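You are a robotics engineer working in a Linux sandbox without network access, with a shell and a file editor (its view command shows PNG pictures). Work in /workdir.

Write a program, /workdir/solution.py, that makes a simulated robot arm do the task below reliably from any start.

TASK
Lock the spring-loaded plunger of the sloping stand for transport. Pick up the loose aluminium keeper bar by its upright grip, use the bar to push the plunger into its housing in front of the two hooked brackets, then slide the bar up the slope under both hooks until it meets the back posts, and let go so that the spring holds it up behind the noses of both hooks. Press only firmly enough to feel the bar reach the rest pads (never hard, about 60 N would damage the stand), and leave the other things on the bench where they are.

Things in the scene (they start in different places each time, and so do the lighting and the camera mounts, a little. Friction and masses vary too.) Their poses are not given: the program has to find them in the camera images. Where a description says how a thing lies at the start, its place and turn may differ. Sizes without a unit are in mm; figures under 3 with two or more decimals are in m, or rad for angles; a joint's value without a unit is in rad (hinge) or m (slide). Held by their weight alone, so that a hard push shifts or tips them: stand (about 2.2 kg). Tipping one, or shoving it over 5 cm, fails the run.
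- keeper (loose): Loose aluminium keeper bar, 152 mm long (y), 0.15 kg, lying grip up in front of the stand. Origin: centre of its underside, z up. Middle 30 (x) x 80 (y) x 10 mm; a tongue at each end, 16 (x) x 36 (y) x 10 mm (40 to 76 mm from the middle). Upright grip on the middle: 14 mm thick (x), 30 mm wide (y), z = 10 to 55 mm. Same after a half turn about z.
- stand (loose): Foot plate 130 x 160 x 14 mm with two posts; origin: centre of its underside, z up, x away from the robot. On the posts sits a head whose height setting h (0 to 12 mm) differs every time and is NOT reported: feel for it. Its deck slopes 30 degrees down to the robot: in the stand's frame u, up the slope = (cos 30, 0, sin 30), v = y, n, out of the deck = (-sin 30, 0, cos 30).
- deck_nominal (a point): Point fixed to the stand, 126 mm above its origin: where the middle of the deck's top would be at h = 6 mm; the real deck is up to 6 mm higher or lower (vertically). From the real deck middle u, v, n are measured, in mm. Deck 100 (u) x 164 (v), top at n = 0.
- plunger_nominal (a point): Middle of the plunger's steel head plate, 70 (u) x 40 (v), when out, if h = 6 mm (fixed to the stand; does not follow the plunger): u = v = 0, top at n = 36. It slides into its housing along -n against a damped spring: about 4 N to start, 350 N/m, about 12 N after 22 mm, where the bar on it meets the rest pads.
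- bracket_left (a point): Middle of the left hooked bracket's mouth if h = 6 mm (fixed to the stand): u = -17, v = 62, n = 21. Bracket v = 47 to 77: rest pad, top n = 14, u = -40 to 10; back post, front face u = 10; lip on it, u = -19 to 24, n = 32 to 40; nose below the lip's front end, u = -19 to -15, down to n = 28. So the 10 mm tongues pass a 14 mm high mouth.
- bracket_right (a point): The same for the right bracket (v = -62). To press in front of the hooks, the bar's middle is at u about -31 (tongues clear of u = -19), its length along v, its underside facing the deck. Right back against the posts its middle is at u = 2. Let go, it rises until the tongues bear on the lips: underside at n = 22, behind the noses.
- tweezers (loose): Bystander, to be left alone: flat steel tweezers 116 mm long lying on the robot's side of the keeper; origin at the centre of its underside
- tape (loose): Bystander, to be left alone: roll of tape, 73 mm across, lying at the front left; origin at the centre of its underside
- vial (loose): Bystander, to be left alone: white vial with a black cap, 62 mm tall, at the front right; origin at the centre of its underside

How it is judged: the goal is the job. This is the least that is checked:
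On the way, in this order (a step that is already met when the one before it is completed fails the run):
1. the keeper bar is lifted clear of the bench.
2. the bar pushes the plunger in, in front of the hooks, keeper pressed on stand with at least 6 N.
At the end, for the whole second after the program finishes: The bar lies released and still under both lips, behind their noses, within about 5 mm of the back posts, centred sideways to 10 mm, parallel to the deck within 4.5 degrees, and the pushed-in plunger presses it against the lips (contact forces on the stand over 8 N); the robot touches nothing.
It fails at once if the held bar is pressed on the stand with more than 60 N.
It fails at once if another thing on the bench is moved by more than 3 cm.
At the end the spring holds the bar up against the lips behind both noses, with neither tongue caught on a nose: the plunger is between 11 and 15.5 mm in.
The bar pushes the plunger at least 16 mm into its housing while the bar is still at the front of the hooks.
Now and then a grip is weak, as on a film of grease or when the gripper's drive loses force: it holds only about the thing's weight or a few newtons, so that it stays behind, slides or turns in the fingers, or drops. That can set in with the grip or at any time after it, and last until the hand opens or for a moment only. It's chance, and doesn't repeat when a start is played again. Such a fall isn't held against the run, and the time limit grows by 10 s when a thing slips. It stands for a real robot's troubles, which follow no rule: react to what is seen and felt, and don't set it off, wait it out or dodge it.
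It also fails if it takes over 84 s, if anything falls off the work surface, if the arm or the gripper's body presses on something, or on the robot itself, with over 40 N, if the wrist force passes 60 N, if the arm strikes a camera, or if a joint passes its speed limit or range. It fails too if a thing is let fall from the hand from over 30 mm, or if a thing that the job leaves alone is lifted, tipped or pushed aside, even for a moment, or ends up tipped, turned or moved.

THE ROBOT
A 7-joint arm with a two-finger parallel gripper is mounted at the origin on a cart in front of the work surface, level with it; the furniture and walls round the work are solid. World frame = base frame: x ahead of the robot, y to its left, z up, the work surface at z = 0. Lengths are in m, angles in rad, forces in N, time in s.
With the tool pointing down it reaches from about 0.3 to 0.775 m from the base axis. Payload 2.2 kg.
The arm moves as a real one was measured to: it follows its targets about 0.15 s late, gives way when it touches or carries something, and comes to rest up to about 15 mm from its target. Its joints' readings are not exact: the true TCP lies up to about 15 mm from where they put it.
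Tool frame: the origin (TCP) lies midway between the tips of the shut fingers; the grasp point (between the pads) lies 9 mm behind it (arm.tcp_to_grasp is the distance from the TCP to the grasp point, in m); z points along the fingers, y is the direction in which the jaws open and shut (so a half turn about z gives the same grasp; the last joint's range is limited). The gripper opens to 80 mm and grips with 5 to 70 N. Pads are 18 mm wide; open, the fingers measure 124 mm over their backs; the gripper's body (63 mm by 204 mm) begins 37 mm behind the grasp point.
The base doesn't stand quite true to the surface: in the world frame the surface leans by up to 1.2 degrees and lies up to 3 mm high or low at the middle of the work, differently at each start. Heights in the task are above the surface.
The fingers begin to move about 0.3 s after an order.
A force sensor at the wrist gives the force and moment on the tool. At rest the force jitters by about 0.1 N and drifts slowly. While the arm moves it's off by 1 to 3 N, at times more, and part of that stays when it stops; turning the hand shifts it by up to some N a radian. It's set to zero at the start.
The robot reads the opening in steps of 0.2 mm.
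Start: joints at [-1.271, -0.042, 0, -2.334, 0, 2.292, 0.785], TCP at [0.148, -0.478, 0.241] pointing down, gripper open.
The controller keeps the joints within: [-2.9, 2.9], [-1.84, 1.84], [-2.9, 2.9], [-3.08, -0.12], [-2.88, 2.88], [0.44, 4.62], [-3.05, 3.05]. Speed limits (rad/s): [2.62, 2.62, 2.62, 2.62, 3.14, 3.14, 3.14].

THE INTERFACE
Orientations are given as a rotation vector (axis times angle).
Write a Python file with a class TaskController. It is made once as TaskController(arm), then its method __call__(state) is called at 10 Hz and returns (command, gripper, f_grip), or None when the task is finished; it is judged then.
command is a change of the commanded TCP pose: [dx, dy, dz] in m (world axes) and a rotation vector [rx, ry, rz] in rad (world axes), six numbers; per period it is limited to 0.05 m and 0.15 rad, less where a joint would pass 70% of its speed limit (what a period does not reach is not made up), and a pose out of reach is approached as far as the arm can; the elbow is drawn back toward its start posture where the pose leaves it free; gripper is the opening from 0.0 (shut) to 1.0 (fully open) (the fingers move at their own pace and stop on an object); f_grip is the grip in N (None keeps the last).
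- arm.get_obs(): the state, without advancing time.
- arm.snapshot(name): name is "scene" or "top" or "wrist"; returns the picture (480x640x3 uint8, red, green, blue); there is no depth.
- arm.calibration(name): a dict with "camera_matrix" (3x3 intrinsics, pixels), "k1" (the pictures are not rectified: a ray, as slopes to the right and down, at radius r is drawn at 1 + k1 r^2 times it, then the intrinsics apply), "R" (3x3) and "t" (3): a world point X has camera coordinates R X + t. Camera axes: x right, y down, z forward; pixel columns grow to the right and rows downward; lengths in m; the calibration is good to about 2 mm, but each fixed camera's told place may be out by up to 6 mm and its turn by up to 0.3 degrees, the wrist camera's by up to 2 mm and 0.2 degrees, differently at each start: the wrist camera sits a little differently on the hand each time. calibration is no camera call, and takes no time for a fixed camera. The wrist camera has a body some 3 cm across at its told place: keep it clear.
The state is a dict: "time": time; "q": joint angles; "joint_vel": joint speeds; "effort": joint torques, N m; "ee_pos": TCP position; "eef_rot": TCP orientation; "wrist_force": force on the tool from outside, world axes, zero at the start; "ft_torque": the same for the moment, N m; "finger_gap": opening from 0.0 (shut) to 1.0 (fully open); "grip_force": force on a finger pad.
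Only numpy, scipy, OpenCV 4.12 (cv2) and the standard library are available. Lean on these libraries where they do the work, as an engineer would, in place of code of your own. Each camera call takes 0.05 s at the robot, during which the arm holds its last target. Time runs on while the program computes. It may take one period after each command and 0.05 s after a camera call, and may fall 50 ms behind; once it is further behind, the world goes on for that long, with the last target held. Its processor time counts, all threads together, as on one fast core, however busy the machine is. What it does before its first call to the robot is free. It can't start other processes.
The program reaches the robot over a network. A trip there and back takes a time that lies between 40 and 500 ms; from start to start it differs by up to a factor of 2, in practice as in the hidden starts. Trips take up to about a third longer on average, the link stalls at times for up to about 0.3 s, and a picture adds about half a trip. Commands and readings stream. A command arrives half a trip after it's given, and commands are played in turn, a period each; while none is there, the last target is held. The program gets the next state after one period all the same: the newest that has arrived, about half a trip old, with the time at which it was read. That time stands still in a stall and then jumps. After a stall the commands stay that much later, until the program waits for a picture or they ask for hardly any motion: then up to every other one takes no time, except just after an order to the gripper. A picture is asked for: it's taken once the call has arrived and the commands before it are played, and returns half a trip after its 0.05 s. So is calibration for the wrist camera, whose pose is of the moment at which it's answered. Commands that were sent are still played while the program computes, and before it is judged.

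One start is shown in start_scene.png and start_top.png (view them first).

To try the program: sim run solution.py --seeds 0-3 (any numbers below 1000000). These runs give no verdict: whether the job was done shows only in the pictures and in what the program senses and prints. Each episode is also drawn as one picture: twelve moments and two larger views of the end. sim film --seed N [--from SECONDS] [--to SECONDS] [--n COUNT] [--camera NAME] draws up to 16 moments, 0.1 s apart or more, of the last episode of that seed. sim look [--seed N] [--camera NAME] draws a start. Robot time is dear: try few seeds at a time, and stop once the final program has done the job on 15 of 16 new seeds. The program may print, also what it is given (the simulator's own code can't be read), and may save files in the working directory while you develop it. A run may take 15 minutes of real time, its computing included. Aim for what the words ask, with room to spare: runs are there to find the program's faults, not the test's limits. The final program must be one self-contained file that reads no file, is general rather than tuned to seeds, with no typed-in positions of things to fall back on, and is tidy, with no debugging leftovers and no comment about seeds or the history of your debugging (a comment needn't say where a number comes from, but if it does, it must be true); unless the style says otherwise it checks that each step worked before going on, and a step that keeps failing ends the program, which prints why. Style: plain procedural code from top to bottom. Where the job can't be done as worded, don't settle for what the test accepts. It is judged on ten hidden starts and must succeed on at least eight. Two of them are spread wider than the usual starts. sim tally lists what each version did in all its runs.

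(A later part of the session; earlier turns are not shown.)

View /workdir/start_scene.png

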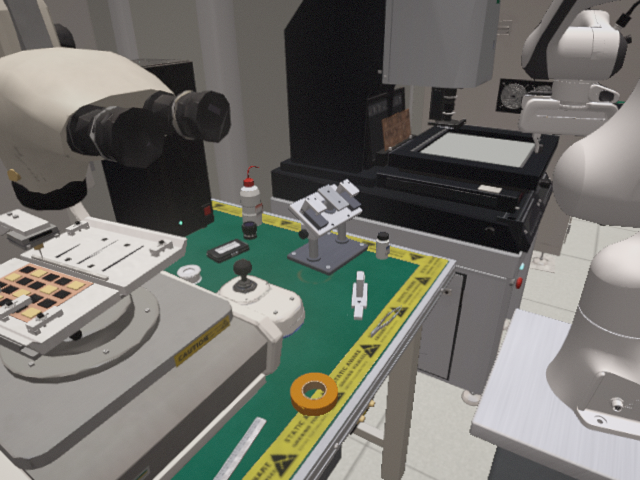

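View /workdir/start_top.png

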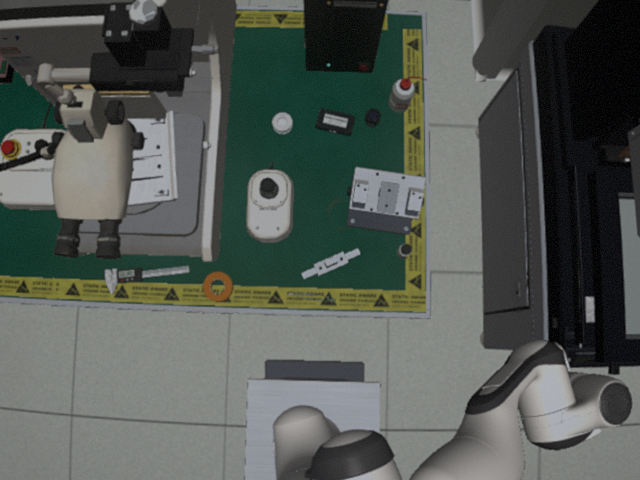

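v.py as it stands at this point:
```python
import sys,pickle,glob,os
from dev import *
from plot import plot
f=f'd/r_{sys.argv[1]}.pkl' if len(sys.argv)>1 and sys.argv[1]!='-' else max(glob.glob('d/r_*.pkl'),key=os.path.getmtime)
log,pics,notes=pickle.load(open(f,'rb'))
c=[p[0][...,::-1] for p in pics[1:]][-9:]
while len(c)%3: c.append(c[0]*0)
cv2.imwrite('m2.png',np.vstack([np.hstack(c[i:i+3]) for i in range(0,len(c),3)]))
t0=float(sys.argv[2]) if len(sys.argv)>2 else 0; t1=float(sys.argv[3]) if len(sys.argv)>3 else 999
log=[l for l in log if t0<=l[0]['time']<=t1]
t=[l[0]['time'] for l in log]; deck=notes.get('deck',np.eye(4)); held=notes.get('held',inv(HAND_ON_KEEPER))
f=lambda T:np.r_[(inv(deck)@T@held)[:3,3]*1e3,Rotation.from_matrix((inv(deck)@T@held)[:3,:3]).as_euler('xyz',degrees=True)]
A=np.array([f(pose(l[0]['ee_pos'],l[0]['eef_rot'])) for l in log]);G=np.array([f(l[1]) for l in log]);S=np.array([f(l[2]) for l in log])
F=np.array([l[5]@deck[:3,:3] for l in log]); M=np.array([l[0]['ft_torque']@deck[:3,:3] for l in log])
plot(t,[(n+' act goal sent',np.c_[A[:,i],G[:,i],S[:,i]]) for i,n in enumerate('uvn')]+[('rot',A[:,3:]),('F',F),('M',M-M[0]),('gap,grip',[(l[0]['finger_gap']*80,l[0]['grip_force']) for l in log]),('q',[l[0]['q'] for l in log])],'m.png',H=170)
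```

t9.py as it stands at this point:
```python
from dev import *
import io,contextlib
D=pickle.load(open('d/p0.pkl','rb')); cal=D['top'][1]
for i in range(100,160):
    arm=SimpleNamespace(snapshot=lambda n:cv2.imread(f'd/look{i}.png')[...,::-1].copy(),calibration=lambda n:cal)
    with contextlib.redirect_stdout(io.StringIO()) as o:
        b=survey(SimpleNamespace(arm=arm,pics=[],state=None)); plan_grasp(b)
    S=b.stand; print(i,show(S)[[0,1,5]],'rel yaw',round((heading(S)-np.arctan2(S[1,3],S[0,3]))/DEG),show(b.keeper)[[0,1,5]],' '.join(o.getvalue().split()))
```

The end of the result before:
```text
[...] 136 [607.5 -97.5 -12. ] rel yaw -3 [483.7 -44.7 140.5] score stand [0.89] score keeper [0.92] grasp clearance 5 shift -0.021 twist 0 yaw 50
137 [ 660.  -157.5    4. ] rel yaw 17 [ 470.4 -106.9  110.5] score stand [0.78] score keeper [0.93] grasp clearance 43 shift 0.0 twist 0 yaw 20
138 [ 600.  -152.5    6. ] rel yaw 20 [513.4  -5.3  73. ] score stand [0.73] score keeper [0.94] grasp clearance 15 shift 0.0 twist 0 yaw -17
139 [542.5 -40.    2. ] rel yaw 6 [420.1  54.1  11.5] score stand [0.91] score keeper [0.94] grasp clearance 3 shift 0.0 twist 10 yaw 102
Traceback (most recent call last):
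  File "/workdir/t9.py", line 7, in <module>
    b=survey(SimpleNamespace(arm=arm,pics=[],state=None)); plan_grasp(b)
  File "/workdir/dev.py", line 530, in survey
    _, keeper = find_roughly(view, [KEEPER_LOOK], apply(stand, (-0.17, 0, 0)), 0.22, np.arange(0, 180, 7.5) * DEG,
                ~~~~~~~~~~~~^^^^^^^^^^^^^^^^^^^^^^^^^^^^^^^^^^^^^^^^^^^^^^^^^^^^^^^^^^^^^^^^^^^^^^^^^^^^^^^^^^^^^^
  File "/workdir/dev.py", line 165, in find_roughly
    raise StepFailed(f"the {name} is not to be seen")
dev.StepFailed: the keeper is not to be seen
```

```bash
cd /workdir; python3 v.py f960 0; python3 -c "
import cv2,numpy as np
c=[cv2.resize(cv2.imread(f'd/look{i}.png')[110:330,220:460],None,fx=2,fy=2,interpolation=cv2.INTER_CUBIC) for i in (140,102,115,100,110,111,121,139,132,138,136,109)]
cv2.imwrite('m3.png',np.vstack([np.hstack(c[i:i+4]) for i in (0,4,8)]))
"; sed -i 's/range(100,160)/range(141,160)/' t9.py; python3 t9.py; python3 - <<'E'
import sys; sys.path.insert(0,'/workdir')
from dev import *
log,pics,notes=pickle.load(open('/workdir/d/r_f960.pkl','rb'))
for l in log[::3]:
    if 23<l[0]['time']<48: print(round(l[0]['time'],1),show(l[1]),round(l[0]['finger_gap']*80),l[5].round(1),l[0]['q'].round(1), (difference(pose(l[0]['ee_pos'],l[0]['eef_rot']),l[1])*[1e3,1e3,1e3,57,57,57]).round(0))
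E
```

View /workdir/m3.png

View /workdir/m2.png

```text
141 [ 647.5 -115.    -6. ] rel yaw 4 [508.4 -94.7 153.5] score stand [0.8] score keeper [0.93] grasp clearance 12 shift -0.021 twist 0 yaw 63
142 [ 645.  -132.5  -14. ] rel yaw -2 [502.5 -21.4 108.5] score stand [0.78] score keeper [0.93] grasp clearance 41 shift 0.0 twist 0 yaw 18
143 [682.5 -42.5  10. ] rel yaw 14 [ 567.6 -132.    37.5] score stand [0.89] score keeper [0.92] grasp clearance 2 shift -0.021 twist 0 yaw 127
144 [680. -45.   0.] rel yaw 4 [507.5 -17.5  84.5] score stand [0.92] score keeper [0.94] grasp clearance 37 shift 0.0 twist 0 yaw -6
145 [657.5 -60.    2. ] rel yaw 7 [505.1   9.1  30. ] score stand [0.93] score keeper [0.94] grasp clearance 9 shift -0.007 twist 0 yaw 120
146 [ 555.  -142.5    4. ] rel yaw 18 [445.4 -59.4   4. ] score stand [0.71] score keeper [0.92] grasp clearance -19 shift 0.0 twist 10 yaw 94
147 [662.5 -27.5  -6. ] rel yaw -4 [ 510.9 -117.2   62. ] score stand [0.93] score keeper [0.95] grasp clearance 11 shift 0.0 twist 0 yaw -28
148 [ 662.5 -110.     6. ] rel yaw 15 [510.9 -67.8  34. ] score stand [0.9] score keeper [0.94] grasp clearance 12 shift -0.014 twist 0 yaw 124
149 [667.5 -87.5   6. ] rel yaw 13 [518.4 -20.3  11.5] score stand [0.91] score keeper [0.93] grasp clearance 8 shift -0.014 twist 0 yaw 102
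150 [595. -75.  -4.] rel yaw 3 [470.4  44.4 174.5] score stand [0.93] score keeper [0.89] grasp clearance 9 shift -0.021 twist 0 yaw 85
151 [ 707.5 -140.    14. ] rel yaw 25 [555.  -71.1 139. ] score stand [0.89] score keeper [0.94] grasp clearance 9 shift -0.007 twist 0 yaw 49
152 [ 672.5 -137.5   -4. ] rel yaw 8 [552.9 -60.6 176.5] score stand [0.87] score keeper [0.93] grasp clearance 0 shift -0.021 twist 0 yaw 86
153 [610. -70.  10.] rel yaw 17 [475.1  88.    0. ] score stand [0.89] score keeper [0.85] grasp clearance 20 shift 0.0 twist 0 yaw 90
154 [622.5 -80.  -10. ] rel yaw -3 [445.1 -93.   54.5] score stand [0.92] score keeper [0.95] grasp clearance 28 shift 0.0 twist 0 yaw -36
155 [670. -45.  10.] rel yaw 14 [482.6 -37.  142.5] score stand [0.95] score keeper [0.95] grasp clearance 49 shift 0.0 twist 0 yaw 52
156 [657.5 -32.5   8. ] rel yaw 11 [ 501.7 -126.2  137. ] score stand [0.89] score keeper [0.94] grasp clearance 14 shift 0.0 twist 0 yaw 47
157 [ 630. -120.    8.] rel yaw 19 [519.2  -3.7 127.5] score stand [0.86] score keeper [0.94] grasp clearance 1 shift -0.021 twist -10 yaw 37
158 [ 662.5 -115.     2. ] rel yaw 12 [550.1 -75.9 174.5] score stand [0.89] score keeper [0.89] grasp clearance -14 shift -0.021 twist 0 yaw 85
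159 [ 657.5 -120.    -2. ] rel yaw 8 [485.1 -99.1  84.5] score stand [0.9] score keeper [0.94] grasp clearance 11 shift 0.0 twist 0 yaw -6
23.5 [ 425.5 -131.6  148.1 -180.    -3.6   10. ] 80 [-0.4  0.1  1.6] [-0.3 -0.  -0.  -2.5 -0.   2.5  0.3] [ 7. -1. 14. -1.  4. -1.]
23.8 [ 423.8 -132.6  115.7 -179.9  -12.1   10.1] 80 [-0.4 -0.4  2.9] [-0.3 -0.  -0.  -2.6 -0.   2.6  0.3] [ 9. -1. 43. -2. 11. -1.]
24.1 [ 421.9 -133.7   78.7 -179.9  -21.7   10.2] 57 [ 0.  -0.1  1.1] [-0.3  0.  -0.  -2.6  0.1  2.8  0.2] [ 8.  0. 53. -3. 14. -2.]
24.4 [ 420.5 -134.5   50.9 -179.9  -29.    10.3] 56 [-0.8  0.3  1. ] [-0.4  0.1  0.1 -2.7  0.7  3.  -0.3] [ 8.  2. 52. -2. 13. -2.]
24.7 [ 420.2 -134.7   44.4 -179.9  -30.7   10.3] 56 [-0.8  0.6  1.9] [-0.6  0.2  0.4 -2.6  1.4  3.1 -0.9] [ 7. -4. 44. -2.  9. -1.]
25.0 [ 420.2 -134.7   44.4 -179.9  -30.7   10.3] 56 [-0.2  0.3  0.6] [-0.6  0.3  0.4 -2.5  1.8  3.1 -1.4] [  7. -10.  29.  -2.   6.  -1.]
25.3 [ 420.2 -134.7   42.4 -179.9  -30.7   10.3] 56 [-0.1  0.2  0. ] [-0.6  0.3  0.4 -2.5  1.9  3.1 -1.5] [ 11. -10.  27.  -2.   6.  -1.]
25.6 [ 420.2 -134.7   37.1 -179.9  -30.7   10.3] 56 [-0.7  0.2  0.1] [-0.5  0.3  0.2 -2.5  1.9  3.1 -1.5] [ 8. -7. 27. -2.  5. -1.]
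25.9 [ 420.2 -134.7   29.5 -179.9  -30.7   10.3] 56 [-0.4 -0.5 -0.4] [-0.4  0.3  0.1 -2.5  2.   3.  -1.6] [ 6. -5. 30. -1.  3. -1.]
26.2 [ 420.2 -134.7   20.9 -179.9  -30.7   10.3] 56 [ 0.5  0.1 -0.4] [-0.3  0.3  0.1 -2.5  2.1  2.9 -1.7] [ 3. -1. 35.  0.  2. -0.]
26.5 [ 420.2 -134.7   12.3 -179.9  -30.7   10.3] 56 [-0.1  0.4  0.3] [-0.3  0.3  0.  -2.5  2.1  2.9 -1.7] [-1.  2. 40.  0.  2.  0.]
26.8 [ 420.2 -134.7    4.8 -179.9  -30.7   10.3] 56 [-0.6  0.6  0.5] [-0.2  0.3 -0.  -2.5  2.1  2.9 -1.7] [-4.  3. 40.  0.  2.  0.]
27.1 [ 420.2 -134.7   -0.6 -179.9  -30.7   10.3] 56 [-0.1  0.2 -0.5] [-0.2  0.3 -0.1 -2.5  2.1  2.9 -1.7] [-5.  3. 37.  1.  2.  0.]
27.4 [ 420.2 -134.7   -2.6 -179.9  -30.7   10.3] 56 [-0.3  0.  -0.1] [-0.1  0.4 -0.1 -2.5  2.2  2.8 -1.8] [-3.  2. 33.  0.  2.  0.]
27.7 [ 420.2 -134.7   -2.6 -179.9  -30.7   10.3] 56 [-0.5  0.3 -0.1] [-0.1  0.4 -0.1 -2.5  2.2  2.8 -1.8] [-1.  0. 29.  0.  2.  0.]
28.0 [ 420.2 -134.7   -2.6 -179.9  -30.7   10.3] 56 [-0.2  0.3 -0.3] [-0.1  0.4 -0.2 -2.5  2.2  2.8 -1.8] [ 0. -1. 28. -0.  2.  0.]
28.3 [ 420.2 -134.7   -2.6 -179.9  -30.7   10.3] 30 [-0.5  0.2 -0.3] [-0.1  0.4 -0.2 -2.5  2.2  2.8 -1.8] [ 1. -1. 28. -1.  2.  1.]
28.6 [ 420.2 -134.7   -2.6 -179.9  -30.7   10.3] 1 [-0.5  0.5 -0.2] [-0.   0.4 -0.2 -2.5  2.2  2.8 -1.8] [ 1. -2. 28. -1.  1.  1.]
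28.9 [ 420.2 -134.7   -2.6 -179.9  -30.7   10.3] 0 [-0.2  0.5 -0. ] [-0.   0.4 -0.2 -2.5  2.2  2.8 -1.8] [ 2. -2. 28. -1.  1.  1.]
```

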